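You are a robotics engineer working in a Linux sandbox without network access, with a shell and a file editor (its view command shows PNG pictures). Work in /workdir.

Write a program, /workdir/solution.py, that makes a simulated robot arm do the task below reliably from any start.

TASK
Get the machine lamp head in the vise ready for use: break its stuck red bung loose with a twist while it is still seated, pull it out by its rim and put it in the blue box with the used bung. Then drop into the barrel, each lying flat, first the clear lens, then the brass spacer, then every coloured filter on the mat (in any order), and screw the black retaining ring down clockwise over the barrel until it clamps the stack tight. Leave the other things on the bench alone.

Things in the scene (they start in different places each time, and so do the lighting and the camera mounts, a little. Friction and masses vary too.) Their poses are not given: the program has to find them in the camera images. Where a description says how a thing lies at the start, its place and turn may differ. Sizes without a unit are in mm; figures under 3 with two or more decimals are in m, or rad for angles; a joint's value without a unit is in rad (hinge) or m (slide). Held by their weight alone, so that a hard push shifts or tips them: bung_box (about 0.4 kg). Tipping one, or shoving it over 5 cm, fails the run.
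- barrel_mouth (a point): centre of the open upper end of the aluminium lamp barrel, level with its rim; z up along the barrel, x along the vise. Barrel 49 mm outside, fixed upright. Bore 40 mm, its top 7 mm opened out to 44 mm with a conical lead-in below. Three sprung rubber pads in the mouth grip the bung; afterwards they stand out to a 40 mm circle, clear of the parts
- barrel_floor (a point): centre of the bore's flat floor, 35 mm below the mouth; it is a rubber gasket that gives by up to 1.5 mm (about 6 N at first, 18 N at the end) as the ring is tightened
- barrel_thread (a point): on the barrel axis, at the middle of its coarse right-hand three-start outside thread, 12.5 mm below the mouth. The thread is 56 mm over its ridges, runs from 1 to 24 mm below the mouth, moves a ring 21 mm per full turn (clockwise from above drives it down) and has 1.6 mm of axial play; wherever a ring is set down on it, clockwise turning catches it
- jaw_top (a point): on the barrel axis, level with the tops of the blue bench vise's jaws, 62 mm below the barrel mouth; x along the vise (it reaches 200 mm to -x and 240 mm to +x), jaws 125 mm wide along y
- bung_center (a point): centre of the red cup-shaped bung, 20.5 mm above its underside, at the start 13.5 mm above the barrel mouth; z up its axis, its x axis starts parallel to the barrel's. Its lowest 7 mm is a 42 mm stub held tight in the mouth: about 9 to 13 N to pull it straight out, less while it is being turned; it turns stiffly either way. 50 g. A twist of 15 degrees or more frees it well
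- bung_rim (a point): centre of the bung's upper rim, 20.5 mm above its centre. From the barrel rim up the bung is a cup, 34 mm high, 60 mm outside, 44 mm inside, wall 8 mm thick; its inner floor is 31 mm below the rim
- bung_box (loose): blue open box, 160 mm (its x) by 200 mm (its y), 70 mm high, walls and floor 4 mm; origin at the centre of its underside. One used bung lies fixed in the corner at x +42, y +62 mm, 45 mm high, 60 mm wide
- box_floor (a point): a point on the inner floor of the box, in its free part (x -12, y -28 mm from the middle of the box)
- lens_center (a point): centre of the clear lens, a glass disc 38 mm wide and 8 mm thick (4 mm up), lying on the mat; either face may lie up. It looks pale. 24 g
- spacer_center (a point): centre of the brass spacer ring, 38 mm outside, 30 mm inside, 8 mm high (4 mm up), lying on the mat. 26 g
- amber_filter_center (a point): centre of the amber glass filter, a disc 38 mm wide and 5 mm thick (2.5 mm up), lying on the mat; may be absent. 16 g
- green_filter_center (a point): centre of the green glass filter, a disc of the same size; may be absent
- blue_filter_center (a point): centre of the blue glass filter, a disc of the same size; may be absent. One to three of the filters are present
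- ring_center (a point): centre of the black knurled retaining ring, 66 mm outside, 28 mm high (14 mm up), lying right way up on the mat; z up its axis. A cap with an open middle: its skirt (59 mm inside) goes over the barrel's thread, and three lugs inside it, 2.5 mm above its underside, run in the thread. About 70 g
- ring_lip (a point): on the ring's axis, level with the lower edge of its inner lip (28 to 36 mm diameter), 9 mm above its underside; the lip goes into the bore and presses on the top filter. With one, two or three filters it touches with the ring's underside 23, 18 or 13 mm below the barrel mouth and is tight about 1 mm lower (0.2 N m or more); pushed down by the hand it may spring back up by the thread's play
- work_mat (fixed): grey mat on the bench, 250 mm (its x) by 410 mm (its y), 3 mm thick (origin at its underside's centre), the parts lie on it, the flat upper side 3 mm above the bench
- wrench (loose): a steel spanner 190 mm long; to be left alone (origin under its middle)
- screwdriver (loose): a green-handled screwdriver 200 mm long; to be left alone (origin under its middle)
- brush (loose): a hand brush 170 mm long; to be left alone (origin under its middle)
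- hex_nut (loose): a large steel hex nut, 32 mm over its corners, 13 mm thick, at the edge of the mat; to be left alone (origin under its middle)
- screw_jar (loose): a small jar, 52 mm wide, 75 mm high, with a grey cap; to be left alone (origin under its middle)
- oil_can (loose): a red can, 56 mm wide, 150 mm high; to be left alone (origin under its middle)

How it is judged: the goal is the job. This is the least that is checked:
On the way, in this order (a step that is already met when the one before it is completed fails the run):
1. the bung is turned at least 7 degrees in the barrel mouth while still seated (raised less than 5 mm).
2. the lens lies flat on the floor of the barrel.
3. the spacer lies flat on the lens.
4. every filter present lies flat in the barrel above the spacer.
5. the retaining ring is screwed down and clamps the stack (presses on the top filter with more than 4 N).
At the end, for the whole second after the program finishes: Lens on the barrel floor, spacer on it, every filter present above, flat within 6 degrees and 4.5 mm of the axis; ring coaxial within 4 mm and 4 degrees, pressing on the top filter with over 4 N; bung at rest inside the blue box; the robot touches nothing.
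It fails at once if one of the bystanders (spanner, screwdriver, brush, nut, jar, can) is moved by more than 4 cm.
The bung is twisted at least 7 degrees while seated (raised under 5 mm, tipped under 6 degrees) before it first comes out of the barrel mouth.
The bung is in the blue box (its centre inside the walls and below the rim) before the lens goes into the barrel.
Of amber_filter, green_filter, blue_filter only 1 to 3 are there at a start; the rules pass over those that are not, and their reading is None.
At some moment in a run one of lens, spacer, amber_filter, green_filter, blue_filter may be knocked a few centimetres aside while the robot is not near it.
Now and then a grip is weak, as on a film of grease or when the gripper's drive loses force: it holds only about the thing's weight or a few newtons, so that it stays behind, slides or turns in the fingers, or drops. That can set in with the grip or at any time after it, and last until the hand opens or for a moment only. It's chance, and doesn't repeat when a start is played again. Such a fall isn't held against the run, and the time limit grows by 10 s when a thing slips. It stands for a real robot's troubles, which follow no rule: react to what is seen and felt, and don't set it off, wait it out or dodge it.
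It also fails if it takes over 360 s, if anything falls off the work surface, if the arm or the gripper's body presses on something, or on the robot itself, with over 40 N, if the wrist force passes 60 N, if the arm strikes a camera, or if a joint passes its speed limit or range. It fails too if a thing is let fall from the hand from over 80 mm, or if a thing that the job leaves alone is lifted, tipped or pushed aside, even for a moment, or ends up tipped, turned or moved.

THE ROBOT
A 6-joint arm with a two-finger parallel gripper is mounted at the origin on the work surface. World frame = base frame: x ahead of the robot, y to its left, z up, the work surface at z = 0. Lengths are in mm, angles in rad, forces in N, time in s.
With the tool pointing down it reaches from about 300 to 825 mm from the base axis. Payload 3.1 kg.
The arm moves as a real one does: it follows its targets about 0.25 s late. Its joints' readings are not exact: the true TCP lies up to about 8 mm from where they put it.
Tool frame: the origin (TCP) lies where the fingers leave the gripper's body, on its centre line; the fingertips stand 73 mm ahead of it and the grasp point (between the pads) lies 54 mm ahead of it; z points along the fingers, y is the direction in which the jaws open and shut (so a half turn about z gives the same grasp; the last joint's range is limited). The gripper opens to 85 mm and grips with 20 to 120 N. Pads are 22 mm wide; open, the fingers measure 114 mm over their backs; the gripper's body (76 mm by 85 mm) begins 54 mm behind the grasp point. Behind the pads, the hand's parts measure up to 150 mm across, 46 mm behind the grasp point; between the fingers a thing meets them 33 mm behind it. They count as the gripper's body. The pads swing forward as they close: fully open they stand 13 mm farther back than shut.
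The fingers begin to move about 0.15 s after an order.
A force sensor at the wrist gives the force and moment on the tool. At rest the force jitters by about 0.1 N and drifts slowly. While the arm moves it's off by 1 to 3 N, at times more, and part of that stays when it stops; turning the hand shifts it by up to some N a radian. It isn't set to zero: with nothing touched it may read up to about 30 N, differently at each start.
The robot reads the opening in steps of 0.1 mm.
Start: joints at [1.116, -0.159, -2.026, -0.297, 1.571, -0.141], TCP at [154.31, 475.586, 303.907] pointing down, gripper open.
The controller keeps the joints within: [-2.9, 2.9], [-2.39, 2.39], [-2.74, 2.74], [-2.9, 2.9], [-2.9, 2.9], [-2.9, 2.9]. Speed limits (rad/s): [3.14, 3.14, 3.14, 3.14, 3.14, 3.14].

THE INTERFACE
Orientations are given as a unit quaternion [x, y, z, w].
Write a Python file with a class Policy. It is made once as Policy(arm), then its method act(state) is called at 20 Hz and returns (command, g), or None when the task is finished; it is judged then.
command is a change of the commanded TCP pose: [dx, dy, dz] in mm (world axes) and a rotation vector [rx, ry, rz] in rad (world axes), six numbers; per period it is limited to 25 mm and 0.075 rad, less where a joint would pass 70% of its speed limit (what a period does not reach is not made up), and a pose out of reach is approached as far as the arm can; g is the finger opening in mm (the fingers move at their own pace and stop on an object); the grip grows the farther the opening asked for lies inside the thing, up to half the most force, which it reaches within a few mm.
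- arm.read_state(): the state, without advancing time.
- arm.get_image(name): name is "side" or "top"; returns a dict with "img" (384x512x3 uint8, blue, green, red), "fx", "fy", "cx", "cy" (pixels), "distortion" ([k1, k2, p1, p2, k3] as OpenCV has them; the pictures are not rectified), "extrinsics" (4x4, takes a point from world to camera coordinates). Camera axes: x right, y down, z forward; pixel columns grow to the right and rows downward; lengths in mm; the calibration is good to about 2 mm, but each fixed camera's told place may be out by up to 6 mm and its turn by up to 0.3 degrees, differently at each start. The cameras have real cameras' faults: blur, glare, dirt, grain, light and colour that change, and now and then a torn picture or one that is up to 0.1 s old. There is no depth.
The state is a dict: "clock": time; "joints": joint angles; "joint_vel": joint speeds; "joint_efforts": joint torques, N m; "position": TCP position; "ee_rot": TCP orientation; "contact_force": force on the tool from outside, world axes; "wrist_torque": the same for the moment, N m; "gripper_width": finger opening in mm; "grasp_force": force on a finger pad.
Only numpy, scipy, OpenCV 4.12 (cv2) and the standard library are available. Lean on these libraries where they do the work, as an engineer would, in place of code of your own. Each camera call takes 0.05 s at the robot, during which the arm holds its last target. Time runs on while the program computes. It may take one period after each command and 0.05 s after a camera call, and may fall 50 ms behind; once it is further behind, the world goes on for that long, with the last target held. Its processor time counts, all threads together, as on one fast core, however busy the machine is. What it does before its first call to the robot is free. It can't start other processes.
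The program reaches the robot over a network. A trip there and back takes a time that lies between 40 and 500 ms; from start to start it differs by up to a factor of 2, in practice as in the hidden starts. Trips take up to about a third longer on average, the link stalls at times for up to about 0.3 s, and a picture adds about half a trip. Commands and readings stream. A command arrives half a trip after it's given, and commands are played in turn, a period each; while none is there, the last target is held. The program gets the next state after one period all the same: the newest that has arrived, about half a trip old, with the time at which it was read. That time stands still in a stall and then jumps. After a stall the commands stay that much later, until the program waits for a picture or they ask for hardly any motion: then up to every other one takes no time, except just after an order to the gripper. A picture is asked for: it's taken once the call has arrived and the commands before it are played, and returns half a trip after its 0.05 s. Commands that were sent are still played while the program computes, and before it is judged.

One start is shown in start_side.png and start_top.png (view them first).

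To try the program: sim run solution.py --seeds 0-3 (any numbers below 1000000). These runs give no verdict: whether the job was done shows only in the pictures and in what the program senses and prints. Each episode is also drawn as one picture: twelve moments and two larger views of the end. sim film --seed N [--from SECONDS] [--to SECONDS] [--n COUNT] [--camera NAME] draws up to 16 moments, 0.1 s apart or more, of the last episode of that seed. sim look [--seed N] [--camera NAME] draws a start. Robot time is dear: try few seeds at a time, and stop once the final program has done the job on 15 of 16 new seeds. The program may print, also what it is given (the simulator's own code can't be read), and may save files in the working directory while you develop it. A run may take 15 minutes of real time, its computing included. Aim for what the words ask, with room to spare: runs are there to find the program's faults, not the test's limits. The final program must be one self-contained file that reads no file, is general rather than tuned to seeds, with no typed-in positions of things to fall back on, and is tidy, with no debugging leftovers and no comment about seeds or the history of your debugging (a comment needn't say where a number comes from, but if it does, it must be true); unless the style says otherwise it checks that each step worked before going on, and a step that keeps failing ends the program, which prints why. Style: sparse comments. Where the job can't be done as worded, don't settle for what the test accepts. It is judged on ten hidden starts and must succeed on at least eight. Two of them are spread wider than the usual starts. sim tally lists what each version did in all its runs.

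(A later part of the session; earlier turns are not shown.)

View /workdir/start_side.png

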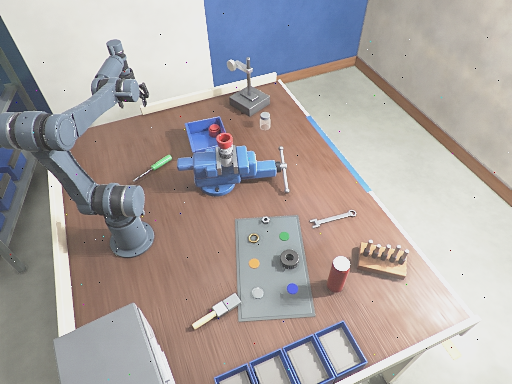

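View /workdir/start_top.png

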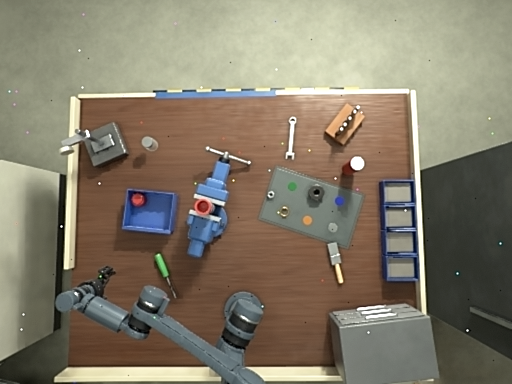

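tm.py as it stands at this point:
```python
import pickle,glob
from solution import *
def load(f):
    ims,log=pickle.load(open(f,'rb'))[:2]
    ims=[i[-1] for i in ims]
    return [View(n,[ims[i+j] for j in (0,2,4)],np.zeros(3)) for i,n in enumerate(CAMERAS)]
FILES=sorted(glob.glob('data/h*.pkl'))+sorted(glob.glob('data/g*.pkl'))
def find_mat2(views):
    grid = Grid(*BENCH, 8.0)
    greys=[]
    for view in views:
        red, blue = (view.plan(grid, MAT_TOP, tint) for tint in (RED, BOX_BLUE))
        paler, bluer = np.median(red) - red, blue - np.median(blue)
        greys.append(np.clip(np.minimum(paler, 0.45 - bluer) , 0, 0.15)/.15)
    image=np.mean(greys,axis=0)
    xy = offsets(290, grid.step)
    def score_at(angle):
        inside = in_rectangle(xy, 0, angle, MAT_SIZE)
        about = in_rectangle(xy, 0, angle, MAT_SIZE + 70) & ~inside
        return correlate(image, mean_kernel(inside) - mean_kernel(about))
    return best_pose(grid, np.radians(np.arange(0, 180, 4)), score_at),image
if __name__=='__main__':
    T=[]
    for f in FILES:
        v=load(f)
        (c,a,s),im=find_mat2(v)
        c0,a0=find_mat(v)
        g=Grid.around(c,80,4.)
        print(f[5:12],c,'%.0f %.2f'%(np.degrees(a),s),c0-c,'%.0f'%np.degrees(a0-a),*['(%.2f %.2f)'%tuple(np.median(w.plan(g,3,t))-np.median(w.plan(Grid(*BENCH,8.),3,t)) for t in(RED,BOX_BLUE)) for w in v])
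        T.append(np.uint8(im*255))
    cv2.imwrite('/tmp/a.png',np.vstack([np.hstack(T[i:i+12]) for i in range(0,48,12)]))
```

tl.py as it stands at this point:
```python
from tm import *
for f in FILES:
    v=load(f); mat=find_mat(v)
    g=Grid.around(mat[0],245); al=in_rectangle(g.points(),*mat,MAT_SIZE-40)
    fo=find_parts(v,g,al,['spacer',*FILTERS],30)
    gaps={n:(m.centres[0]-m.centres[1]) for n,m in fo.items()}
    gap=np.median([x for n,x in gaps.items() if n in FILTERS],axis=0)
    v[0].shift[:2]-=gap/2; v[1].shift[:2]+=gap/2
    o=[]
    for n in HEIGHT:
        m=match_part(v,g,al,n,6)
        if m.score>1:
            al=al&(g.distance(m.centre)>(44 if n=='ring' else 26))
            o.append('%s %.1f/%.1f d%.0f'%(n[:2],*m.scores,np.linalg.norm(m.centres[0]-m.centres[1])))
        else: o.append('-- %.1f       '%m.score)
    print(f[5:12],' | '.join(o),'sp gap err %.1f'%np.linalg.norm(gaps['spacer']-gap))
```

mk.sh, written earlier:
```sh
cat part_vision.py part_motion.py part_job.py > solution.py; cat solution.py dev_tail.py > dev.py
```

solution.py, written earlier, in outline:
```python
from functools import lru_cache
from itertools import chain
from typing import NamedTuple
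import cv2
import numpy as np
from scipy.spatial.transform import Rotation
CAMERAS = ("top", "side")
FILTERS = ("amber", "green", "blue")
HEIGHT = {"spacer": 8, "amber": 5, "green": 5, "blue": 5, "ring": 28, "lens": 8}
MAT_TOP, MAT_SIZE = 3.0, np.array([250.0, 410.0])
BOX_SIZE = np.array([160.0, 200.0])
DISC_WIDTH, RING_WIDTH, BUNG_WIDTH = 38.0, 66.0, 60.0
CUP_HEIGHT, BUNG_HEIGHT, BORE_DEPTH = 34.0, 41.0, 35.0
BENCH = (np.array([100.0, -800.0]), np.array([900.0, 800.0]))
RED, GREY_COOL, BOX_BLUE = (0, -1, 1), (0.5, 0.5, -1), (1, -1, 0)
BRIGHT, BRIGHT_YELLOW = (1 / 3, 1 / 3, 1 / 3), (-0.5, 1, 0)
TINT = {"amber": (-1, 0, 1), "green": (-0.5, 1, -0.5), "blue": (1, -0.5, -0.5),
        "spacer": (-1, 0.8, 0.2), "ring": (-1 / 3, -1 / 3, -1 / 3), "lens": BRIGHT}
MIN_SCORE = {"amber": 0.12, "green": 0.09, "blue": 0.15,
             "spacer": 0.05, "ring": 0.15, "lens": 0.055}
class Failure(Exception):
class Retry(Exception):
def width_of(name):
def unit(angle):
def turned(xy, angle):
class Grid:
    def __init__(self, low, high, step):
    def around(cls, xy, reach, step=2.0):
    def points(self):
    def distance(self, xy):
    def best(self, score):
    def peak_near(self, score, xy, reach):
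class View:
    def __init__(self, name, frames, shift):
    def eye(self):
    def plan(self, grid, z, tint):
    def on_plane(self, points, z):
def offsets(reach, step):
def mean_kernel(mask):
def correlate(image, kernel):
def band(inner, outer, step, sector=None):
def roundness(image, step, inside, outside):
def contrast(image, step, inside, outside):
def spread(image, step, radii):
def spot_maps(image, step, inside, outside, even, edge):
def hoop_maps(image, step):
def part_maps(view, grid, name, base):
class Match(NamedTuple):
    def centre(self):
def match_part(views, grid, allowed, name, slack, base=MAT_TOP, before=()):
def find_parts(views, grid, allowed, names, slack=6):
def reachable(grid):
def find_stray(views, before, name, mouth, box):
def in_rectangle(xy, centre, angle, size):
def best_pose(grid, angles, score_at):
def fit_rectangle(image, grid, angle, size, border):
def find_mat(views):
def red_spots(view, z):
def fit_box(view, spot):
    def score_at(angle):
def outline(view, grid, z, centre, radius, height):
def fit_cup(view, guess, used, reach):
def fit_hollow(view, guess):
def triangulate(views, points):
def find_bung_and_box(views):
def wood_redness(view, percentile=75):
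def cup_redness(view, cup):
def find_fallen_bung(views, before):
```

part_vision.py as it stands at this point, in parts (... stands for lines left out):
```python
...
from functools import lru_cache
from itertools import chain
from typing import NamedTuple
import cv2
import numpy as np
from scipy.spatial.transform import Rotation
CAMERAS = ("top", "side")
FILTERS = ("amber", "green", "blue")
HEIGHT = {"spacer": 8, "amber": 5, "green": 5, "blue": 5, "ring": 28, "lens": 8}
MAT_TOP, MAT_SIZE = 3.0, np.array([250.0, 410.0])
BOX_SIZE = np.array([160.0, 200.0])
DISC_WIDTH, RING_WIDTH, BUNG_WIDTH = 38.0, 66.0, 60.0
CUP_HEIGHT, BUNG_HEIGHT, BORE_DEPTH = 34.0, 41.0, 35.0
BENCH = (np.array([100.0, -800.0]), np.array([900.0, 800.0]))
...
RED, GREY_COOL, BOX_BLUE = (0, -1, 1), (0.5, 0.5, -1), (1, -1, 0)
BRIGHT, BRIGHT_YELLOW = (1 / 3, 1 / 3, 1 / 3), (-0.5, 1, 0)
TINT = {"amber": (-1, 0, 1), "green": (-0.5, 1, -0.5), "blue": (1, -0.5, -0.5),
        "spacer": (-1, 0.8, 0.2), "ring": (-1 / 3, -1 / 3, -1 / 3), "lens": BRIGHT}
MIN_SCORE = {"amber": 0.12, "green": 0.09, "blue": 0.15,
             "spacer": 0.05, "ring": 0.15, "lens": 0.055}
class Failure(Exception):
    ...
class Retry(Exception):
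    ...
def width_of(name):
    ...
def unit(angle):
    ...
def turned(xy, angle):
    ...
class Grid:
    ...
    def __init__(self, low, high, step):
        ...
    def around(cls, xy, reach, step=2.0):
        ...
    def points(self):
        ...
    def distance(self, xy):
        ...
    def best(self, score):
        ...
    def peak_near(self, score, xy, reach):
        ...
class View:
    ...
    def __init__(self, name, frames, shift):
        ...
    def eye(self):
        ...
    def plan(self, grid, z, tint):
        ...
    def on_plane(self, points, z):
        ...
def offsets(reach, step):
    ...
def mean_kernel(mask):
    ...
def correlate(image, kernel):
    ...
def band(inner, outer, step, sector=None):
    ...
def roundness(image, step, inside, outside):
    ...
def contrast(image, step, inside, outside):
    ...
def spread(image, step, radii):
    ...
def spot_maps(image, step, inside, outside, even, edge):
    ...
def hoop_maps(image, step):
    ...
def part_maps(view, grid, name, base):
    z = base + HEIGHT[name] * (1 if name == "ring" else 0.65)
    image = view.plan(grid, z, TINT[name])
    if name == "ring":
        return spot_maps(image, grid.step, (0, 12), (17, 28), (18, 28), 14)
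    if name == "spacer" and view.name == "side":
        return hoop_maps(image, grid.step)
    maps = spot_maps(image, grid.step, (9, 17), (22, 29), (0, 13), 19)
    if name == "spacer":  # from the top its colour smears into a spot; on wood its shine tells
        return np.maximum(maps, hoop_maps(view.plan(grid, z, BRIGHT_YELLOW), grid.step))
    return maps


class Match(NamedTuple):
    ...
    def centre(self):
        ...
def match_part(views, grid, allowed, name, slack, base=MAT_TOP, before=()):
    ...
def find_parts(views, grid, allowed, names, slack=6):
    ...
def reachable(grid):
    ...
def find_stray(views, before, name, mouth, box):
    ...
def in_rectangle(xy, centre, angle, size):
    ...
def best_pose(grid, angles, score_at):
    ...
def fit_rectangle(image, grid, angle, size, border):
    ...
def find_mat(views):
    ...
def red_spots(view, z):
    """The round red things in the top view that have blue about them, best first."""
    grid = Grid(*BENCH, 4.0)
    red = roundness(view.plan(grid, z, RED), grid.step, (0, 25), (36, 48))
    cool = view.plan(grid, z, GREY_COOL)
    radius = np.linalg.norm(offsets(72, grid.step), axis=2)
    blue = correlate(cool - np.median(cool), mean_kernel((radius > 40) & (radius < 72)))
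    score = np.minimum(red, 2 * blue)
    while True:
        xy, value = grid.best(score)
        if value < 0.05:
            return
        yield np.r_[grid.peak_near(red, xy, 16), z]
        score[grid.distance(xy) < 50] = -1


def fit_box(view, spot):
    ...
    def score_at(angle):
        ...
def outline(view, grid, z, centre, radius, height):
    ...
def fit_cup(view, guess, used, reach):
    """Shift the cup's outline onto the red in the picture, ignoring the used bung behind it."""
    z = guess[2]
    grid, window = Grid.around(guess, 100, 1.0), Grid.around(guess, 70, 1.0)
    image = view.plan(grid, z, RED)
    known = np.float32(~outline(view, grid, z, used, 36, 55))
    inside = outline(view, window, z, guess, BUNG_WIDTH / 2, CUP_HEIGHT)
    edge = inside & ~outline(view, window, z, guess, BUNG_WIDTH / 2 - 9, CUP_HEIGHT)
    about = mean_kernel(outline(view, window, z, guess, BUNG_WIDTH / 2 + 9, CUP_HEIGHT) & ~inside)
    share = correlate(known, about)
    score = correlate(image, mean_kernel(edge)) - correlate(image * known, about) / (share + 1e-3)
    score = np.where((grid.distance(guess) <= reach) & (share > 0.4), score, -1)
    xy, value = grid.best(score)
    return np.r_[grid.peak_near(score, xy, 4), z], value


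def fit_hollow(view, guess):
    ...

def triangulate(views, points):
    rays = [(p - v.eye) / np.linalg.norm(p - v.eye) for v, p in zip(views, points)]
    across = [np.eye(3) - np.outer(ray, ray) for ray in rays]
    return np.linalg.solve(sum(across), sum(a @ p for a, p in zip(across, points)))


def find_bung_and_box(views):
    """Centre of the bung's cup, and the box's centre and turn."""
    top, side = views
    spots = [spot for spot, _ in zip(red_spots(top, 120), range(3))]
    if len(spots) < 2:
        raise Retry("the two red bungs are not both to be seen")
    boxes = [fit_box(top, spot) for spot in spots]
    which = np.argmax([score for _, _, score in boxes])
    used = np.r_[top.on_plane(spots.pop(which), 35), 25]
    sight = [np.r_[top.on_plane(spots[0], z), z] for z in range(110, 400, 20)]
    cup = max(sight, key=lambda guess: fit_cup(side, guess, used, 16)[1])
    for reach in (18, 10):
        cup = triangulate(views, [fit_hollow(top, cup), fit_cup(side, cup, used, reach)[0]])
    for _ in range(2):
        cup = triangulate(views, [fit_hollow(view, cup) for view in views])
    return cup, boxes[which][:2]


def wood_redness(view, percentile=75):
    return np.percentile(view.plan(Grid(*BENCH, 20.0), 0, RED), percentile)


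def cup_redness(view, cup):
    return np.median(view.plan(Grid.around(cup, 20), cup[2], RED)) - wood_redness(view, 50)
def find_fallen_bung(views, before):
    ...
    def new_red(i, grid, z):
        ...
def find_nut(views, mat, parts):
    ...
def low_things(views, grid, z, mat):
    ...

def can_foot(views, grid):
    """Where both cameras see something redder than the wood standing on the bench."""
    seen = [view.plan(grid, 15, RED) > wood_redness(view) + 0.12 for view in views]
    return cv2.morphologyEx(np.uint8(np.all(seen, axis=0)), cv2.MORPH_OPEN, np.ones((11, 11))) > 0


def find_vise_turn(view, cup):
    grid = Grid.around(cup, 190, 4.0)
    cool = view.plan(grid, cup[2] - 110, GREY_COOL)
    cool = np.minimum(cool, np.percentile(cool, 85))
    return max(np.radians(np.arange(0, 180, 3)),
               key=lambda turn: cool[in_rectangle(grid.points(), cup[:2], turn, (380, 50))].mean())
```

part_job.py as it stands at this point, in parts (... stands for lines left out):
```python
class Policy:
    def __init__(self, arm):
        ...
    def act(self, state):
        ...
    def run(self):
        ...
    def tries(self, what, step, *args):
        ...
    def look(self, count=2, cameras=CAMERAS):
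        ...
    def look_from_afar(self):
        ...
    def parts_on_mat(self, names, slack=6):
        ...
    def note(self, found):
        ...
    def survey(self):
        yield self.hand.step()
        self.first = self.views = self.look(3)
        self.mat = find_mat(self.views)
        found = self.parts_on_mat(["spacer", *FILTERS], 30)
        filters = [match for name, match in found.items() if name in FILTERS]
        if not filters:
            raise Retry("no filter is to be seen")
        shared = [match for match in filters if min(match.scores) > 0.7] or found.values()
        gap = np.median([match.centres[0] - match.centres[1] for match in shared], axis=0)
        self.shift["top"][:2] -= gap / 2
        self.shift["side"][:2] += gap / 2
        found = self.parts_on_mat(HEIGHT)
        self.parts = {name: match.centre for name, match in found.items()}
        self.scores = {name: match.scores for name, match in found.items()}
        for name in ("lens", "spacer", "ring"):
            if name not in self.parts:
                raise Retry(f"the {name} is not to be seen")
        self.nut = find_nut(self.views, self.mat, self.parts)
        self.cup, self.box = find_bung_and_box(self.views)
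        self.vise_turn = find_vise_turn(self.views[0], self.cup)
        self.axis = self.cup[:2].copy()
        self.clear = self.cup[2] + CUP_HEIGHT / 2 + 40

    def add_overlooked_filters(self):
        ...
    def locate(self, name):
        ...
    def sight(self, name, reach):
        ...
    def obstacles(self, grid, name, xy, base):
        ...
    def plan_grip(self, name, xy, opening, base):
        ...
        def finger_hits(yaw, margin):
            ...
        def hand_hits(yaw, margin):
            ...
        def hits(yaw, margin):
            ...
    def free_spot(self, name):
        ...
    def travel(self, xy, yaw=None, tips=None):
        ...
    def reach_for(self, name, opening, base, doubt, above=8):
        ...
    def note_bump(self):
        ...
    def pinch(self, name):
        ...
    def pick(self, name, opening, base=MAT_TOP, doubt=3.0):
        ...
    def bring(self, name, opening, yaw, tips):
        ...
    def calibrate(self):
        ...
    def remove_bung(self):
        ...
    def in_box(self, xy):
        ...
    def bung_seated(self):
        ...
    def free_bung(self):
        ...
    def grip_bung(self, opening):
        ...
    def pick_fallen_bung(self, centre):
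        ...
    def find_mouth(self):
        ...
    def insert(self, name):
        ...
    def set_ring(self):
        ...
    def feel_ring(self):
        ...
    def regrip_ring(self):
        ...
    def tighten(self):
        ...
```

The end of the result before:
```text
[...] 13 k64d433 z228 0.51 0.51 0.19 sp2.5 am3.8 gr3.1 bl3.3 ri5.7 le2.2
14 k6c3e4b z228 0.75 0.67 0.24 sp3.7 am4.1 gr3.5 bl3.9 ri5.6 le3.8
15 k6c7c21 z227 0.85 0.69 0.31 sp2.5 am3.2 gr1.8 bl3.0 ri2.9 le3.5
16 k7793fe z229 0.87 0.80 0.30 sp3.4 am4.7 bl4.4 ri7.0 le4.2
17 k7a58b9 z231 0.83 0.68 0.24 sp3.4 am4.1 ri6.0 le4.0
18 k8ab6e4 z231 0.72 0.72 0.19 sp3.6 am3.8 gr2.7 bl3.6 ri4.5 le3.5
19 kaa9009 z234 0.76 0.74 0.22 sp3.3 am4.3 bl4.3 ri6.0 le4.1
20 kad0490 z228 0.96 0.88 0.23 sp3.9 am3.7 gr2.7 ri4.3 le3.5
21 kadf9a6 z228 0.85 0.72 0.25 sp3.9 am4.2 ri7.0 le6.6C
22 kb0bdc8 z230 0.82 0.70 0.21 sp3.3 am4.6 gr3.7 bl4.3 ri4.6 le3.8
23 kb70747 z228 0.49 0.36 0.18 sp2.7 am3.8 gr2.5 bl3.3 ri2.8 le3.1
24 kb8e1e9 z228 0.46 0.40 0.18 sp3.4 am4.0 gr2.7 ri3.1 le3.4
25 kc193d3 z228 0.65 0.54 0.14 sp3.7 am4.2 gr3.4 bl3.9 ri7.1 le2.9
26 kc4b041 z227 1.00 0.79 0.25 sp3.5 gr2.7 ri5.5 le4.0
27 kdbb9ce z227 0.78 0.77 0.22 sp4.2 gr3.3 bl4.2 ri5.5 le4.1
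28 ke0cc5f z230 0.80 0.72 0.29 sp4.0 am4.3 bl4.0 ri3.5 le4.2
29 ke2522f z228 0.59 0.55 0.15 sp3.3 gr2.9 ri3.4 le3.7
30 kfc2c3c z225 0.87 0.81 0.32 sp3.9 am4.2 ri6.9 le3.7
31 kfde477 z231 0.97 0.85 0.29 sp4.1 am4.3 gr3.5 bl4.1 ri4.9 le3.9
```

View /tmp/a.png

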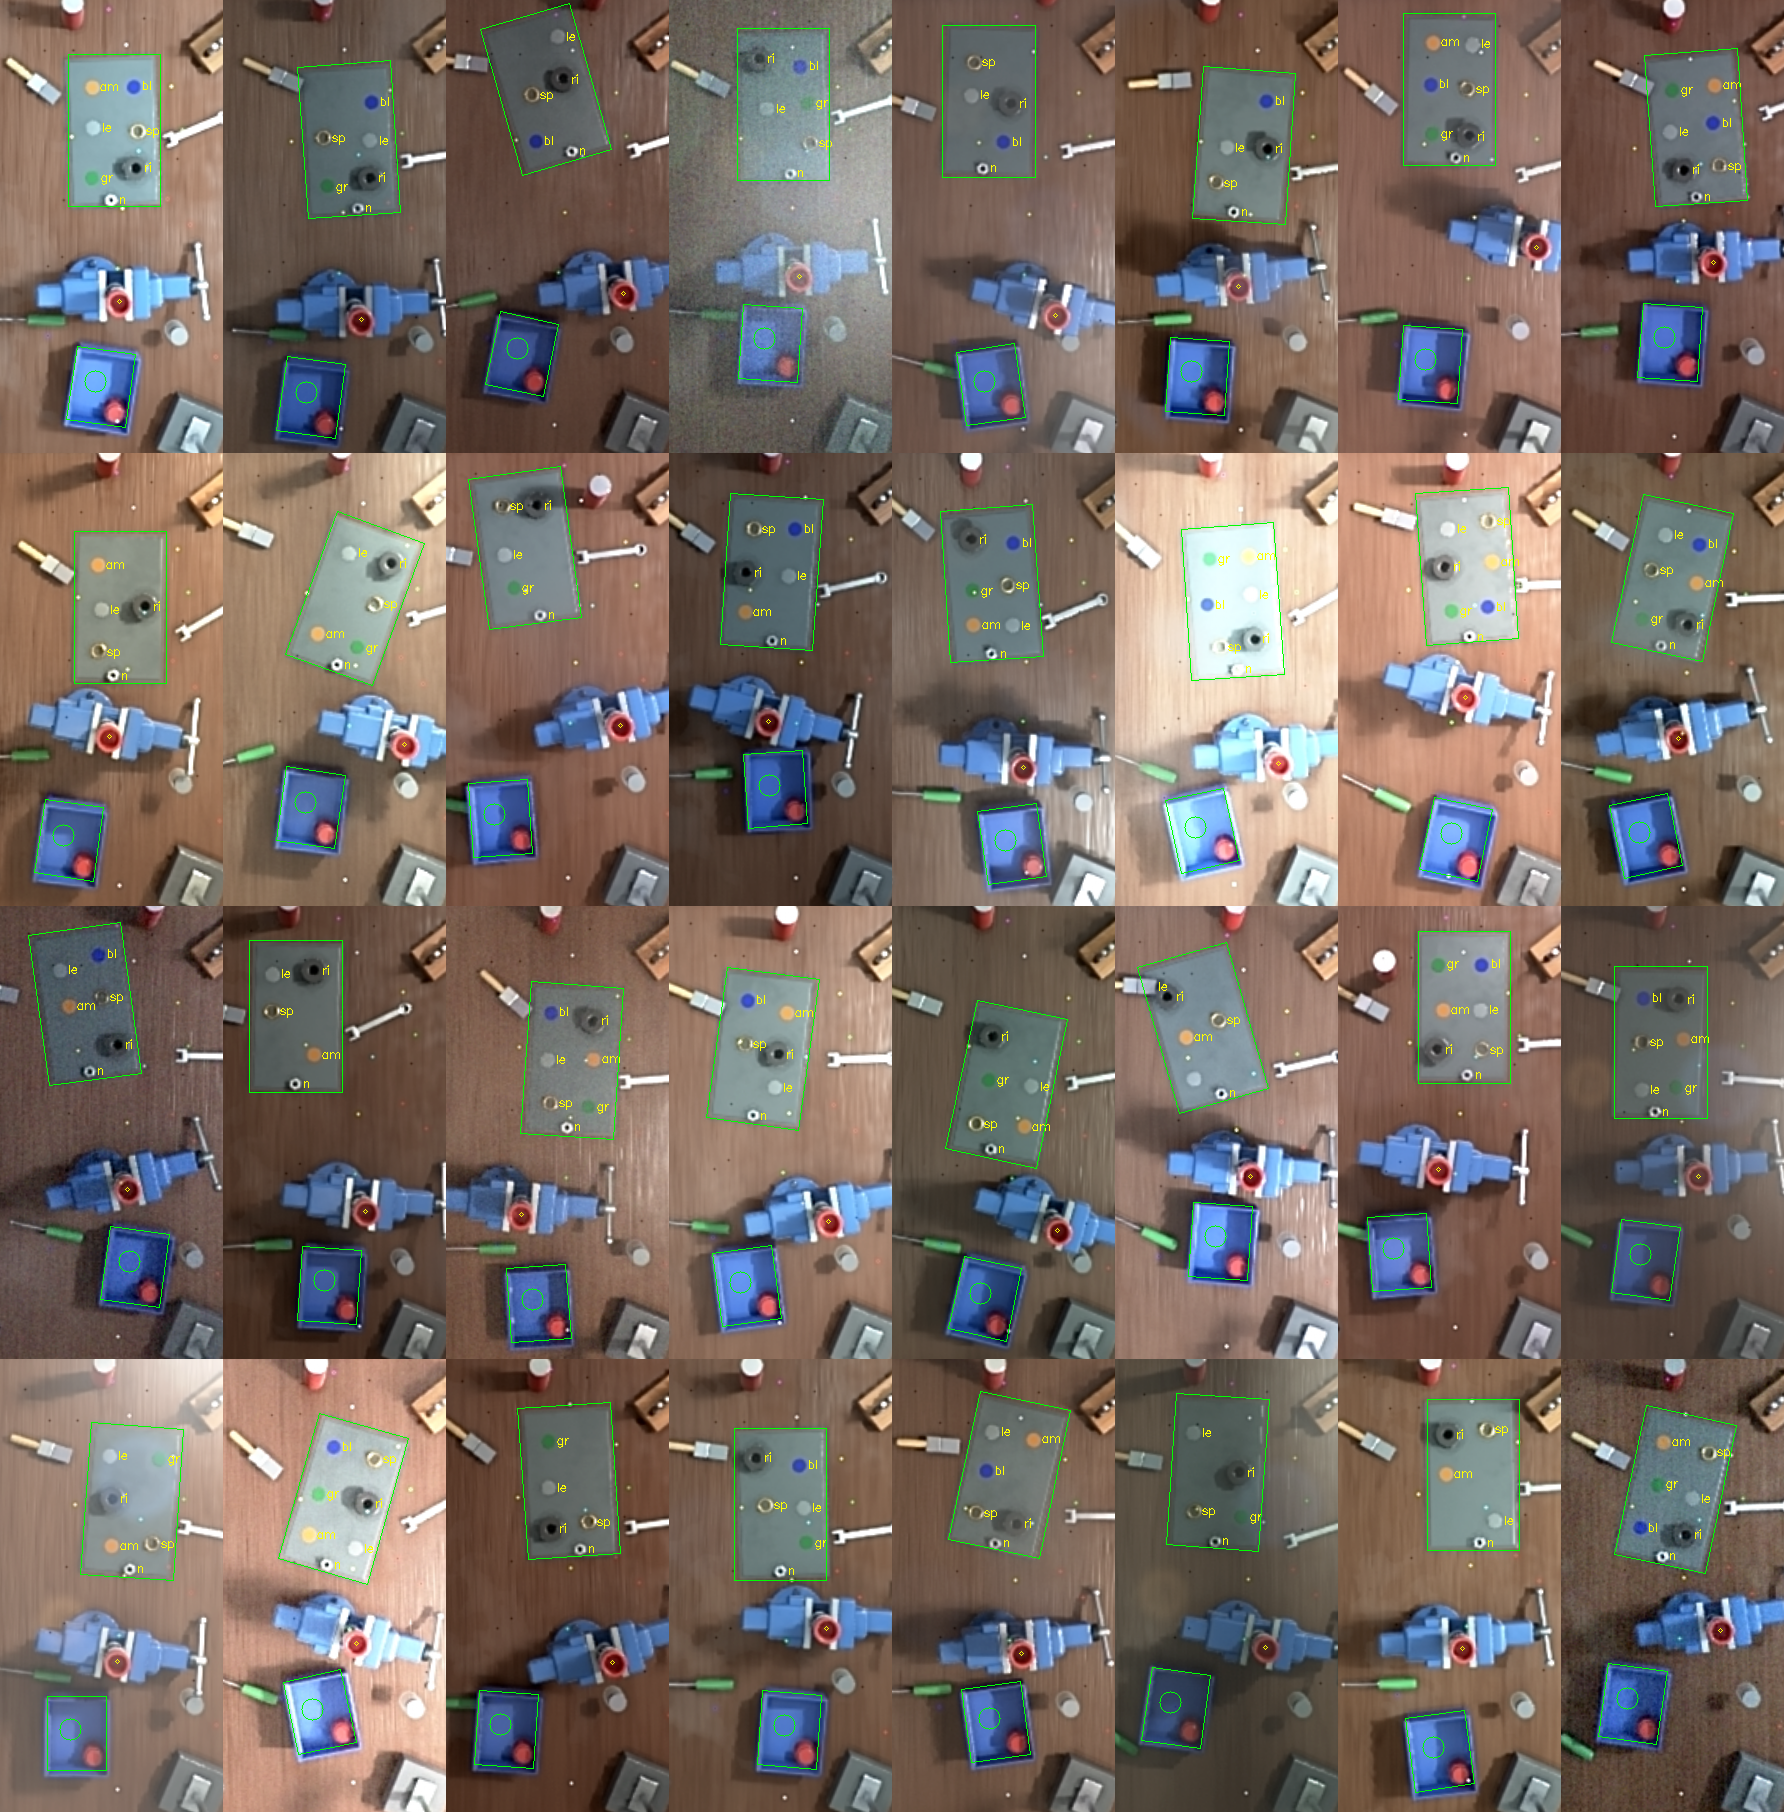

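```bash
cd /workdir && python3 - <<'E'
s=open('part_vision.py').read()
def rep(a,b):
    global s
    assert a in s,a
    s=s.replace(a,b)
rep('''    if name == "spacer":  # from''','''    if name == "lens":  # only a little paler than an even ground, unlike steel or bristles
        return np.minimum(maps[0], 0.22) - 0.6 * spread(image, grid.step, (25, 33)), maps[1]
    if name == "spacer":  # from''')
a=s.index('def find_bung_and_box');b=s.index('def wood_redness')
s=s[:a]+'''def place_cup(views, spot, used):
    top, side = views
    sight = [np.r_[top.on_plane(spot, z), z] for z in range(110, 400, 20)]
    cup = max(sight, key=lambda guess: fit_cup(side, guess, used, 16)[1])
    for reach in (18, 10):
        cup = triangulate(views, [fit_hollow(top, cup), fit_cup(side, cup, used, reach)[0]])
    for _ in range(2):
        cup = triangulate(views, [fit_hollow(view, cup) for view in views])
    return cup


def fit_vise(view, cup):
    """Blueness and turn of the long bar that lies under the cup."""
    grid = Grid.around(cup, 190, 4.0)
    cool, points = view.plan(grid, cup[2] - 110, GREY_COOL), grid.points()
    cool = np.minimum(cool, np.percentile(cool, 85)) - np.percentile(cool, 25)
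    return max((cool[in_rectangle(points, cup[:2], turn, (380, 50))].mean(), turn)
               for turn in np.radians(np.arange(0, 180, 3)))


def find_bung_and_box(views):
    """Centre of the bung's cup, the vise's turn, and the box's centre and turn."""
    top = views[0]
    spots = [spot for spot, _ in zip(red_spots(top, 120), range(3))]
    if len(spots) < 2:
        raise Retry("the two red bungs are not both to be seen")
    boxes = [fit_box(top, spot) for spot in spots]
    which = np.argmax([score for _, _, score in boxes])
    used = np.r_[top.on_plane(spots.pop(which), 35), 25]
    cup = max((place_cup(views, spot, used) for spot in spots), key=lambda c: fit_vise(top, c))
    return cup, fit_vise(top, cup)[1], boxes[which][:2]


'''+s[b:]
s=s[:s.index('\n\ndef find_vise_turn')]
open('part_vision.py','w').write(s)
s=open('part_job.py').read()
rep('''        self.cup, self.box = find_bung_and_box(self.views)
        self.vise_turn = find_vise_turn(self.views[0], self.cup)
''','''        self.cup, self.vise_turn, self.box = find_bung_and_box(self.views)
''')
open('part_job.py','w').write(s)
E
sh mk.sh; cat > tl.py <<'E'
from tm import *
import solution,time
FILES+=sorted(glob.glob('data/k*.pkl'))
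for f in FILES:
    v=load(f); mat=find_mat(v)
    g=Grid.around(mat[0],245); al=in_rectangle(g.points(),*mat,MAT_SIZE-40)
    fo=find_parts(v,g,al,['spacer',*FILTERS],30)
    gap=np.median([m.centres[0]-m.centres[1] for n,m in fo.items() if n in FILTERS],axis=0)
    v[0].shift[:2]-=gap/2; v[1].shift[:2]+=gap/2
    fo=find_parts(v,g,al,HEIGHT)
    for n,m in fo.items(): al=al&(g.distance(m.centre)>(44 if n=='ring' else 26))
    m=fo['lens'];m2=match_part(v,g,al,'lens',6)
    L=[];o=solution.fit_vise
    def fv(a,c): r=o(a,c);L.append((r[0],c[2]));return r
    solution.fit_vise=fv;t=time.process_time();c,turn,b=solution.find_bung_and_box(v);t=time.process_time()-t;solution.fit_vise=o
    print(f[5:12],'lens %.1f (%.1f %.1f) d%.0f next %.1f'%(m.score,*m.scores,np.linalg.norm(m.centres[0]-m.centres[1]),m2.score),' vise',*['%.2f z%.0f'%l for l in L[:-1]],'turn %.0f t%.1f'%(np.degrees(turn),t))
E
python3 tl.py
```

```text
h000137 lens 3.5 (3.6 3.4) d1 next 0.2  vise 0.68 z226 0.74 z178 turn 120 t1.2
h0c64ab lens 3.4 (3.6 3.2) d1 next 0.1  vise 0.67 z231 0.56 z266 turn 3 t1.3
h177c0e lens 3.5 (3.6 3.4) d2 next 0.2  vise 0.67 z229 0.34 z411 turn 0 t1.3
h34e317 lens 3.6 (3.5 3.8) d0 next 0.2  vise 0.71 z227 0.28 z268 turn 174 t1.2
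h5283d9 lens 3.5 (3.8 3.2) d2 next 0.0  vise 0.58 z222 0.40 z429 turn 12 t1.3
h6ec9ee lens 3.1 (3.6 2.5) d1 next 1.1  vise 0.55 z229 0.61 z187 turn 102 t1.3
h712aa5 lens 3.5 (3.8 3.2) d1 next 0.2  vise 0.48 z232 0.42 z317 turn 165 t1.2
h714ff4 lens 3.5 (3.7 3.3) d2 next -0.0  vise 0.66 z231 0.52 z252 turn 9 t1.2
h7531f9 lens 3.3 (3.0 3.6) d1 next -0.0  vise 0.39 z232 0.32 z202 turn 174 t1.2
h830658 lens 3.7 (3.8 3.5) d1 next 0.1  vise 0.58 z233 0.29 z402 turn 162 t1.2
h8c17a8 lens 2.7 (3.7 1.7) d1 next 0.1  vise 0.44 z229 0.28 z395 turn 171 t1.3
h957119 lens 3.1 (3.8 2.4) d0 next 0.1  vise 0.43 z226 0.29 z374 turn 15 t1.2
h9867ec lens 3.4 (3.8 3.1) d1 next -0.0  vise 0.62 z231 0.76 z201 turn 117 t1.3
h9be976 lens 2.7 (3.8 1.7) d1 next -0.0  vise 0.66 z229 0.50 z201 turn 174 t1.2
ha0796e lens 3.3 (3.8 2.9) d2 next -0.0  vise 0.50 z231 0.32 z358 turn 168 t1.3
ha21f2d lens 1.8 (3.7 -1.1) d2 next 0.0  vise 0.43 z226 0.32 z386 turn 6 t1.2
ha908e0 lens 2.7 (3.6 1.8) d1 next 0.3  vise 0.41 z227 0.35 z424 turn 174 t1.3
haf2348 lens 3.4 (3.7 3.1) d2 next 0.0  vise 0.60 z228 0.44 z205 turn 9 t1.2
hb7cf83 lens 3.1 (2.8 3.4) d1 next 0.0  vise 0.51 z227 0.30 z417 turn 12 t1.1
hb7e793 lens 2.9 (3.6 2.1) d2 next 0.0  vise 0.49 z230 0.27 z315 turn 3 t1.2
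hb8bfa8 lens 3.2 (3.0 3.4) d0 next 0.1  vise 0.58 z229 0.28 z450 turn 174 t1.2
hc1acbd lens 3.0 (3.8 2.1) d1 next 0.1  vise 0.67 z232 0.36 z434 turn 0 t1.3
hc55330 lens 3.1 (3.4 2.8) d1 next -0.0  vise 0.54 z229 0.62 z210 turn 99 t1.2
hc953ed lens 3.3 (3.6 2.9) d1 next -0.0  vise 0.61 z225 0.27 z342 turn 168 t1.3
hce99a5 lens 3.3 (3.7 2.9) d2 next 0.0  vise 0.49 z233 0.32 z356 turn 9 t1.2
hdb1d65 lens 2.8 (3.5 2.0) d1 next 0.2  vise 0.42 z228 0.33 z309 turn 3 t1.3
heade36 lens 3.3 (3.7 2.8) d1 next 0.0  vise 0.47 z230 0.17 z158 turn 0 t1.4
hef7153 lens 3.5 (3.8 3.2) d1 next 0.0  vise 0.54 z236 0.31 z387 turn 9 t1.3
hf0e760 lens 3.4 (3.6 3.1) d2 next -0.1  vise 0.53 z228 0.29 z433 turn 177 t1.3
hf48b6f lens 2.4 (3.3 1.4) d3 next -0.0  vise 0.43 z222 0.20 z348 turn 0 t1.3
hfeab87 lens 3.3 (3.5 3.1) d3 next -0.0  vise 0.65 z226 0.27 z110 turn 6 t1.3
hfeef3d lens 1.9 (3.8 -0.5) d2 next 0.1  vise 0.43 z222 0.22 z325 turn 177 t1.2
g00.pkl lens 2.6 (1.6 3.5) d0 next -0.0  vise 0.54 z227 0.34 z284 turn 174 t1.3
g01.pkl lens 3.4 (3.3 3.5) d1 next 0.3  vise 0.47 z228 0.20 z403 turn 12 t1.2
g02.pkl lens 3.6 (3.6 3.6) d1 next 0.2  vise 0.69 z228 0.60 z193 turn 168 t1.3
g03.pkl lens 3.3 (3.6 3.0) d1 next 0.0  vise 0.58 z228 0.40 z141 turn 162 t1.3
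g04.pkl lens 3.4 (3.8 3.1) d3 next 0.0  vise 0.62 z224 0.55 z223 turn 0 t1.2
g05.pkl lens 3.0 (3.6 2.3) d1 next -0.0  vise 0.46 z228 0.50 z195 turn 108 t1.2
g06.pkl lens 2.9 (3.6 2.3) d1 next -0.0  vise 0.48 z232 0.31 z375 turn 174 t1.2
g07.pkl lens 3.1 (3.7 2.5) d2 next -0.0  vise 0.68 z230 0.38 z410 turn 168 t1.2
g08.pkl lens 2.9 (2.8 3.0) d1 next 0.1  vise 0.70 z225 0.33 z285 turn 177 t1.3
g09.pkl lens 2.5 (2.0 3.1) d2 next -0.0  vise 0.48 z228 0.25 z158 turn 174 t1.2
g10.pkl lens 3.3 (3.8 2.8) d1 next -0.0  vise 0.60 z232 0.62 z193 turn 120 t1.3
g11.pkl lens 2.2 (1.7 2.7) d4 next 0.0  vise 0.31 z233 0.20 z319 turn 162 t1.2
g12.pkl lens 3.6 (3.7 3.4) d1 next 0.4  vise 0.60 z231 0.27 z371 turn 165 t1.3
g13.pkl lens 3.6 (3.7 3.5) d1 next -0.0  vise 0.51 z229 0.31 z348 turn 171 t1.2
g14.pkl lens 3.4 (3.5 3.4) d1 next 0.0  vise 0.64 z228 0.48 z89 turn 162 t1.3
g15.pkl lens 3.0 (3.8 2.2) d0 next 0.2  vise 0.46 z226 0.22 z393 turn 12 t1.2
k0fc54e lens 3.3 (3.7 2.8) d2 next -0.0  vise 0.62 z228 0.30 z399 turn 174 t1.1
k1966fa lens 3.5 (3.5 3.5) d1 next -0.0  vise 0.67 z230 0.70 z188 turn 102 t1.2
k1973df lens 3.0 (3.6 2.4) d4 next -0.1  vise 0.61 z224 0.62 z178 turn 138 t1.3
k1d9791 lens 3.0 (2.3 3.6) d2 next -0.0  vise 0.22 z229 0.15 z182 turn 174 t1.2
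k2a876c lens 3.4 (3.8 3.1) d0 next 0.0  vise 0.35 z231 0.19 z401 turn 9 t1.3
k33d133 lens 2.6 (3.8 1.4) d2 next -0.0  vise 0.56 z231 0.45 z267 turn 171 t1.3
k3ccecd lens 2.0 (2.9 1.1) d2 next 0.2  vise 0.36 z225 0.33 z433 turn 6 t1.2
k402363 lens 3.1 (3.8 2.5) d1 next -0.0  vise 0.61 z229 0.32 z421 turn 174 t1.3
k44a427 lens 3.8 (3.8 3.7) d2 next -0.0  vise 0.52 z232 0.23 z416 turn 9 t1.2
k4a3580 lens 3.2 (3.1 3.4) d1 next 0.2  vise 0.50 z230 0.24 z144 turn 9 t1.3
k4ae092 lens 3.6 (3.8 3.5) d2 next 0.5  vise 0.61 z228 0.28 z271 turn 165 t1.2
k5a62ce lens 3.6 (3.8 3.3) d0 next -0.0  vise 0.69 z225 0.56 z207 turn 12 t1.2
k64b1db lens 2.4 (3.8 1.0) d2 next -0.0  vise 0.43 z232 0.23 z391 turn 0 t1.2
k64d433 lens 2.0 (0.8 3.2) d1 next 0.0  vise 0.36 z228 0.38 z171 turn 123 t1.3
k6c3e4b lens 3.4 (3.3 3.6) d2 next -0.0  vise 0.46 z228 0.24 z269 turn 15 t1.3
k6c7c21 lens 2.7 (3.8 1.6) d0 next 0.1  vise 0.57 z227 0.44 z283 turn 168 t1.3
k7793fe lens 3.3 (3.6 2.9) d1 next 0.0  vise 0.62 z229 0.42 z243 turn 165 t1.2
k7a58b9 lens 3.1 (3.7 2.4) d1 next -0.0  vise 0.62 z231 0.32 z282 turn 3 t1.2
k8ab6e4 lens 2.8 (3.4 2.3) d1 next -0.0  vise 0.51 z231 0.24 z369 turn 3 t1.2
kaa9009 lens 3.8 (3.8 3.8) d2 next -0.0  vise 0.62 z234 0.44 z183 turn 165 t1.2
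kad0490 lens 3.1 (3.7 2.5) d1 next 0.1  vise 0.57 z228 0.30 z342 turn 12 t1.3
kadf9a6 lens 3.1 (3.8 2.3) d0 next 0.3  vise 0.47 z228 0.54 z217 turn 93 t1.3
kb0bdc8 lens 3.6 (3.7 3.4) d1 next 0.3  vise 0.64 z230 0.32 z379 turn 6 t1.2
kb70747 lens 2.7 (2.9 2.5) d1 next -0.0  vise 0.33 z228 0.22 z312 turn 177 t1.2
kb8e1e9 lens 3.1 (2.8 3.4) d1 next 0.0  vise 0.40 z228 0.21 z208 turn 6 t1.2
kc193d3 lens 2.5 (2.4 2.6) d1 next -0.0  vise 0.41 z228 0.18 z255 turn 15 t1.2
kc4b041 lens 3.3 (3.8 2.8) d1 next 0.7  vise 0.73 z227 0.32 z143 turn 162 t1.2
kdbb9ce lens 3.7 (3.8 3.6) d1 next 0.3  vise 0.60 z227 0.36 z382 turn 0 t1.2
ke0cc5f lens 3.3 (3.7 2.9) d0 next -0.0  vise 0.53 z230 0.58 z202 turn 93 t1.2
ke2522f lens 3.3 (3.3 3.4) d2 next -0.0  vise 0.42 z228 0.28 z144 turn 9 t1.2
kfc2c3c lens 3.3 (3.6 2.9) d2 next -0.0  vise 0.61 z225 0.45 z122 turn 174 t1.1
kfde477 lens 3.5 (3.6 3.5) d1 next 0.3  vise 0.66 z231 0.65 z204 turn 168 t1.2
```

```bash
cd /workdir && python3 - <<'E'
s=open('part_vision.py').read()
def rep(a,b):
    global s
    assert a in s,a
    s=s.replace(a,b)
rep('''    cup = max((place_cup(views, spot, used) for spot in spots), key=lambda c: fit_vise(top, c))
    return cup, fit_vise(top, cup)[1], boxes[which][:2]
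''','''    cup = place_cup(views, spots[0], used)
    return cup, find_vise_turn(top, cup), boxes[which][:2]
''')
a=s.index('def fit_vise');b=s.index('def find_bung_and_box')
s=s[:a]+'''def find_vise_turn(view, cup):
    grid = Grid.around(cup, 190, 4.0)
    cool = view.plan(grid, cup[2] - 110, GREY_COOL)
    cool = np.minimum(cool, np.percentile(cool, 85))
    return max(np.radians(np.arange(0, 180, 3)),
               key=lambda turn: cool[in_rectangle(grid.points(), cup[:2], turn, (380, 50))].mean())


'''+s[b:]
rep('''    red = roundness(view.plan(grid, z, RED), grid.step, (0, 25), (36, 48))
''','''    image = view.plan(grid, z, RED)
    red = roundness(image, grid.step, (0, 25), (36, 48))
''')
rep('''    score = np.minimum(red, 2 * blue)
''','''    redder = correlate(image, band(0, 25, grid.step)) - np.median(image)
    score = np.minimum(red, 2 * blue) + np.minimum(redder, 0.25)
''')
rep("if value < 0.05:\n            return\n        yield np.r_","if value < 0.1:\n            return\n        yield np.r_")
open('part_vision.py','w').write(s)
E
sh mk.sh; cat > tl.py <<'E'
from tm import *
FILES+=sorted(glob.glob('data/k*.pkl'))
R=[]
for f in FILES:
    v=load(f); view=v[0]; z=120
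    grid = Grid(*BENCH, 4.0)
    image = view.plan(grid, z, RED)
    red = roundness(image, grid.step, (0, 25), (36, 48))
    cool = view.plan(grid, z, GREY_COOL)
    radius = np.linalg.norm(offsets(72, grid.step), axis=2)
    blue = correlate(cool - np.median(cool), mean_kernel((radius > 40) & (radius < 72)))
    redder = correlate(image, band(0, 25, grid.step)) - np.median(image)
    sc = np.minimum(red, 2 * blue) + np.minimum(redder, 0.25);o=[];V=[]
    for k in range(3):
        xy,val=grid.best(sc);i=tuple(np.int32(np.round((xy-grid.low)/4))[::-1]);o.append('%s %.2f(r%.2f b%.2f w%.2f)'%(xy,val,red[i],blue[i],redder[i]));V.append(val);sc[grid.distance(xy)<50]=-1
    c=find_bung_and_box(v)
    R.append((V[1]/V[2],f[5:12],o,c[0][2],np.degrees(c[1]),np.degrees(c[2][1])))
for r in sorted(R)[:10]: print('%.2f'%r[0],r[1],*r[2])
print(np.round(sorted(r[3] for r in R)));print(sorted(round(r[4]) for r in R));print(sorted(round(r[5]) for r in R))
E
python3 tl.py
```

```text
1.61 ha908e0 [552. 504.] 0.86(r0.61 b0.53 w0.41) [608.  64.] 0.82(r0.57 b0.37 w0.46) [ 476. -480.] 0.51(r0.26 b0.13 w0.29)
1.66 g11.pkl [496. 472.] 0.37(r0.22 b0.18 w0.14) [520. 252.] 0.32(r0.18 b0.19 w0.14) [ 308. -392.] 0.19(r0.09 b-0.00 w0.20)
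1.71 h8c17a8 [424. 448.] 0.97(r0.72 b0.45 w0.54) [568. 228.] 0.78(r0.53 b0.32 w0.50) [ 488. -472.] 0.46(r0.36 b0.10 w0.37)
1.88 k6c3e4b [532.  92.] 1.02(r0.77 b0.41 w0.64) [540. 516.] 0.92(r0.67 b0.51 w0.45) [ 500. -444.] 0.49(r0.25 b0.12 w0.28)
1.89 k33d133 [456. 480.] 1.05(r0.80 b0.55 w0.57) [516. 188.] 0.66(r0.41 b0.39 w0.28) [356. 232.] 0.35(r0.39 b0.39 w-0.05)
1.94 hdb1d65 [620. 348.] 0.75(r0.50 b0.35 w0.38) [636. 100.] 0.71(r0.46 b0.32 w0.45) [ 456. -484.] 0.37(r0.18 b0.06 w0.25)
1.94 ha21f2d [476. 184.] 0.90(r0.65 b0.35 w0.66) [592. 396.] 0.48(r0.28 b0.32 w0.21) [ 588. -156.] 0.25(r0.24 b0.25 w0.01)
1.97 hf48b6f [488. 132.] 0.63(r0.38 b0.34 w0.30) [616. 376.] 0.50(r0.32 b0.26 w0.18) [ 444. -220.] 0.25(r0.21 b0.19 w0.04)
2.03 h9be976 [588. 284.] 1.09(r0.85 b0.42 w1.02) [468. 480.] 1.08(r0.83 b0.61 w0.55) [ 468. -464.] 0.53(r0.37 b0.14 w0.42)
2.07 g08.pkl [508. 188.] 1.30(r1.05 b0.55 w0.95) [568. 472.] 1.15(r0.90 b0.68 w0.54) [ 472. -436.] 0.55(r0.35 b0.15 w0.40)
[212. 214. 216. 217. 217. 218. 219. 219. 219. 219. 219. 220. 220. 220.
 220. 220. 220. 221. 221. 222. 222. 223. 224. 224. 224. 224. 224. 224.
 225. 225. 225. 226. 226. 226. 226. 227. 227. 228. 228. 228. 228. 228.
 229. 230. 230. 230. 230. 230. 231. 231. 231. 232. 232. 232. 232. 233.
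 233. 233. 234. 235. 236. 236. 236. 237. 237. 237. 237. 239. 239. 239.
 239. 239. 240. 240. 240. 242. 243. 244. 248. 248.]
[0, 0, 0, 0, 0, 0, 0, 0, 3, 3, 3, 3, 3, 3, 3, 6, 6, 6, 6, 6, 9, 9, 9, 9, 9, 9, 9, 9, 12, 12, 12, 12, 12, 15, 15, 15, 15, 162, 162, 162, 162, 162, 165, 165, 165, 165, 165, 165, 168, 168, 168, 168, 168, 168, 168, 168, 171, 171, 171, 171, 171, 174, 174, 174, 174, 174, 174, 174, 174, 174, 174, 174, 174, 174, 174, 174, 177, 177, 177, 177]
[0, 0, 0, 0, 0, 0, 0, 0, 0, 0, 0, 0, 0, 0, 0, 0, 4, 4, 4, 4, 4, 4, 4, 4, 4, 4, 4, 4, 8, 8, 8, 8, 8, 8, 8, 8, 8, 8, 8, 8, 8, 8, 8, 8, 12, 12, 12, 12, 12, 12, 12, 12, 12, 12, 12, 348, 348, 348, 348, 348, 348, 348, 348, 348, 348, 352, 352, 352, 352, 352, 352, 352, 352, 352, 356, 356, 356, 356, 356, 356]
```

```bash
cd /workdir && (python3 tv6.py h; python3 tv6.py k) | awk '{print $2,$3,$7,$8,$9,$10,$11,$12}' | column -c 200; sim look --seed 200 --camera top; ls pics | grep -c film; ls pics | grep _200
```

```text
picture: /workdir/pics/look_3.png
104
film_72_200.png
bash: column: command not found
```

```bash
cd /workdir && (python3 tv6.py h; python3 tv6.py k) | awk '{print $2,$3,$7,$8,$9,$10,$11,$12}' | paste - - ; python3 -c "
import cv2;print(cv2.imread('pics/look_3.png').shape,cv2.imread('pics/film_72_200.png').shape)"; ls -l --time-style=full-iso data/h*.pkl | sort -k7 | awk '{print NR+199,$7,$9}' | egrep 'a21f2d|712aa5|f48b6f|feef3d'
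```

```text
h000137 z226 sp4.6 bl4.4 ri6.6 le3.5  	h0c64ab z231 sp4.0 gr3.5 bl4.2 ri7.6 le3.4 
h177c0e z229 sp3.5 am4.7 gr3.4 ri6.6 le3.5 	h34e317 z227 sp3.5 gr3.2 ri3.7 le3.6  
h5283d9 z222 sp4.2 am4.7 bl4.4 ri7.6 le3.5 	h6ec9ee z229 sp3.3 am3.6 gr3.3 bl4.0 ri5.2 le3.1
h712aa5 z232 sp4.2 am4.5 gr3.5 bl4.2 ri6.5 le3.5	h714ff4 z231 sp3.8 am4.5 bl4.1 ri8.1 le3.5 
h7531f9 z232 sp3.9 gr2.9 bl3.3 ri2.9 le3.3 	h830658 z233 sp3.2 am4.1 bl4.3 ri5.8 le3.7 
h8c17a8 z229 sp3.3 am4.2 gr2.9 ri4.5 le2.7 	h957119 z226 sp3.2 am4.3 gr3.2 bl3.9 ri4.1 le3.1
h9867ec z231 sp3.3 am4.5 gr3.6 bl4.2 ri6.0 le3.4	h9be976 z229 sp4.2 bl4.4 ri6.6 le2.7  
ha0796e z231 sp3.9 am4.4 gr3.4 bl4.2 ri6.7 le3.3	ha21f2d z226 sp2.8 am3.4C gr1.5 ri3.9 le1.3 
ha908e0 z227 sp3.6 am4.3 gr3.3 bl3.7 ri6.2 le2.7	haf2348 z228 sp4.0 am4.1 ri6.8 le3.4  
hb7cf83 z227 sp4.1 am4.6 gr3.1 bl4.5 ri6.8 le3.1	hb7e793 z230 sp3.0 am3.7 gr2.6 bl3.5 ri4.6 le2.9
hb8bfa8 z229 sp3.9 am3.9 gr3.3 bl3.5 ri4.6 le3.2	hc1acbd z232 sp4.5 am4.5 ri7.0 le3.0  
hc55330 z229 sp4.2 am4.5 gr3.4 bl4.2 ri7.2 le3.1	hc953ed z225 sp3.4 gr3.2 bl4.1 ri6.5 le3.3 
hce99a5 z233 sp3.6 am4.5 bl4.2 ri7.2 le3.3 	hdb1d65 z228 sp3.7 am3.3 gr2.2 bl2.7 ri2.1 le2.8
heade36 z230 sp3.7 bl3.9 ri4.4 le3.3  	hef7153 z236 sp3.6 am4.5 ri5.7 le3.5  
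hf0e760 z228 sp4.0 am4.3 ri6.5 le3.4  	hf48b6f z222 sp3.6 am4.0 gr2.9 bl3.4 ri4.2 le2.4
hfeab87 z226 sp4.1 am4.3 bl4.1 ri7.9 le3.3 	hfeef3d z222 sp2.6 am3.8 ri4.7 le1.7  
k0fc54e z228 sp4.2 am4.6 gr3.3 bl4.3 ri7.0 le3.3	k1966fa z230 sp4.1 gr3.4 bl4.4 ri5.7 le3.5 
k1973df z224 sp4.4 bl3.8 ri4.9 le3.0  	k1d9791 z229 sp3.1 gr2.8 bl3.6 ri4.0 le3.0 
k2a876c z231 sp4.2 bl3.9 ri4.7 le3.4  	k33d133 z231 sp3.2 bl3.9C ri7.2 le2.6  
k3ccecd z225 sp2.4 am3.4 gr2.1 bl2.9 ri1.7 le2.0	k402363 z229 sp3.6 am4.3 gr3.3 bl4.3 ri6.4 le3.1
k44a427 z232 sp3.3 am4.3 ri6.1 le3.8  	k4a3580 z230 sp3.2 am4.2 gr3.3 ri5.8 le3.2 
k4ae092 z228 sp3.4 gr3.3 ri5.6 le3.6  	k5a62ce z225 sp4.7 am4.6 bl4.4 ri6.3 le3.6 
k64b1db z232 sp4.1 am4.3 gr3.0 bl2.8 ri3.6 le2.4	k64d433 z228 sp2.5 am3.8 gr3.1 bl3.3 ri5.7 le2.0
k6c3e4b z228 sp3.7 am4.1 gr3.5 bl3.9 ri5.6 le3.4	k6c7c21 z227 sp2.5 am3.2 gr1.8 bl3.0 ri2.9 le2.7
k7793fe z229 sp3.4 am4.7 bl4.4 ri7.0 le3.3 	k7a58b9 z231 sp3.4 am4.1 ri6.0 le3.1  
k8ab6e4 z231 sp3.6 am3.8 gr2.7 bl3.6 ri4.5 le2.8	kaa9009 z234 sp3.3 am4.3 bl4.3 ri6.0 le3.8 
kad0490 z228 sp3.9 am3.7 gr2.7 ri4.3 le3.1 	kadf9a6 z228 sp3.9 am4.2 ri7.0 le3.1  
kb0bdc8 z230 sp3.3 am4.6 gr3.7 bl4.3 ri4.6 le3.6	kb70747 z228 sp2.7 am3.8 gr2.5 bl3.3 ri2.8 le2.7
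kb8e1e9 z228 sp3.4 am4.0 gr2.7 ri3.1 le3.1 	kc193d3 z228 sp3.7 am4.2 gr3.4 bl3.9 ri7.1 le2.5
kc4b041 z227 sp3.5 gr2.7 ri5.5 le3.3  	kdbb9ce z227 sp4.2 gr3.3 bl4.2 ri5.5 le3.7 
ke0cc5f z230 sp4.0 am4.3 bl4.0 ri3.5 le3.3 	ke2522f z228 sp3.3 gr2.9 ri3.4 le3.3  
kfc2c3c z225 sp3.9 am4.2 ri6.9 le3.3  	kfde477 z231 sp4.1 am4.3 gr3.5 bl4.1 ri4.9 le3.5
(384, 512, 3) (1125, 1200, 3)
207 10:23:22.418693877 data/ha21f2d.pkl
225 10:24:11.332750423 data/h712aa5.pkl
227 10:24:13.341036260 data/hfeef3d.pkl
228 10:24:20.512622669 data/hf48b6f.pkl
```

```bash
cd /workdir && cat > mp.py <<'E'
import subprocess,cv2,numpy as np,pickle,sys
for k,guess in (('ha21f2d',207),('h712aa5',225),('hf48b6f',228)):
    im=pickle.load(open('data/%s.pkl'%k,'rb'))[0][0][1]['img'].astype(float)
    R=[]
    for s in sorted(range(max(200,guess-4),min(232,guess+5)),key=lambda s:abs(s-guess)):
        p=subprocess.check_output(['sim','look','--seed',str(s),'--camera','top'],text=True).split()[-1]
        c=np.corrcoef(cv2.imread(p).ravel(),im.ravel())[0,1];R.append((round(c,3),s))
        if c>.98:break
    print(k,max(R))
E
python3 mp.py
```

```text
ha21f2d (np.float64(0.993), 207)
h712aa5 (np.float64(1.0), 224)
hf48b6f (np.float64(0.997), 228)
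```

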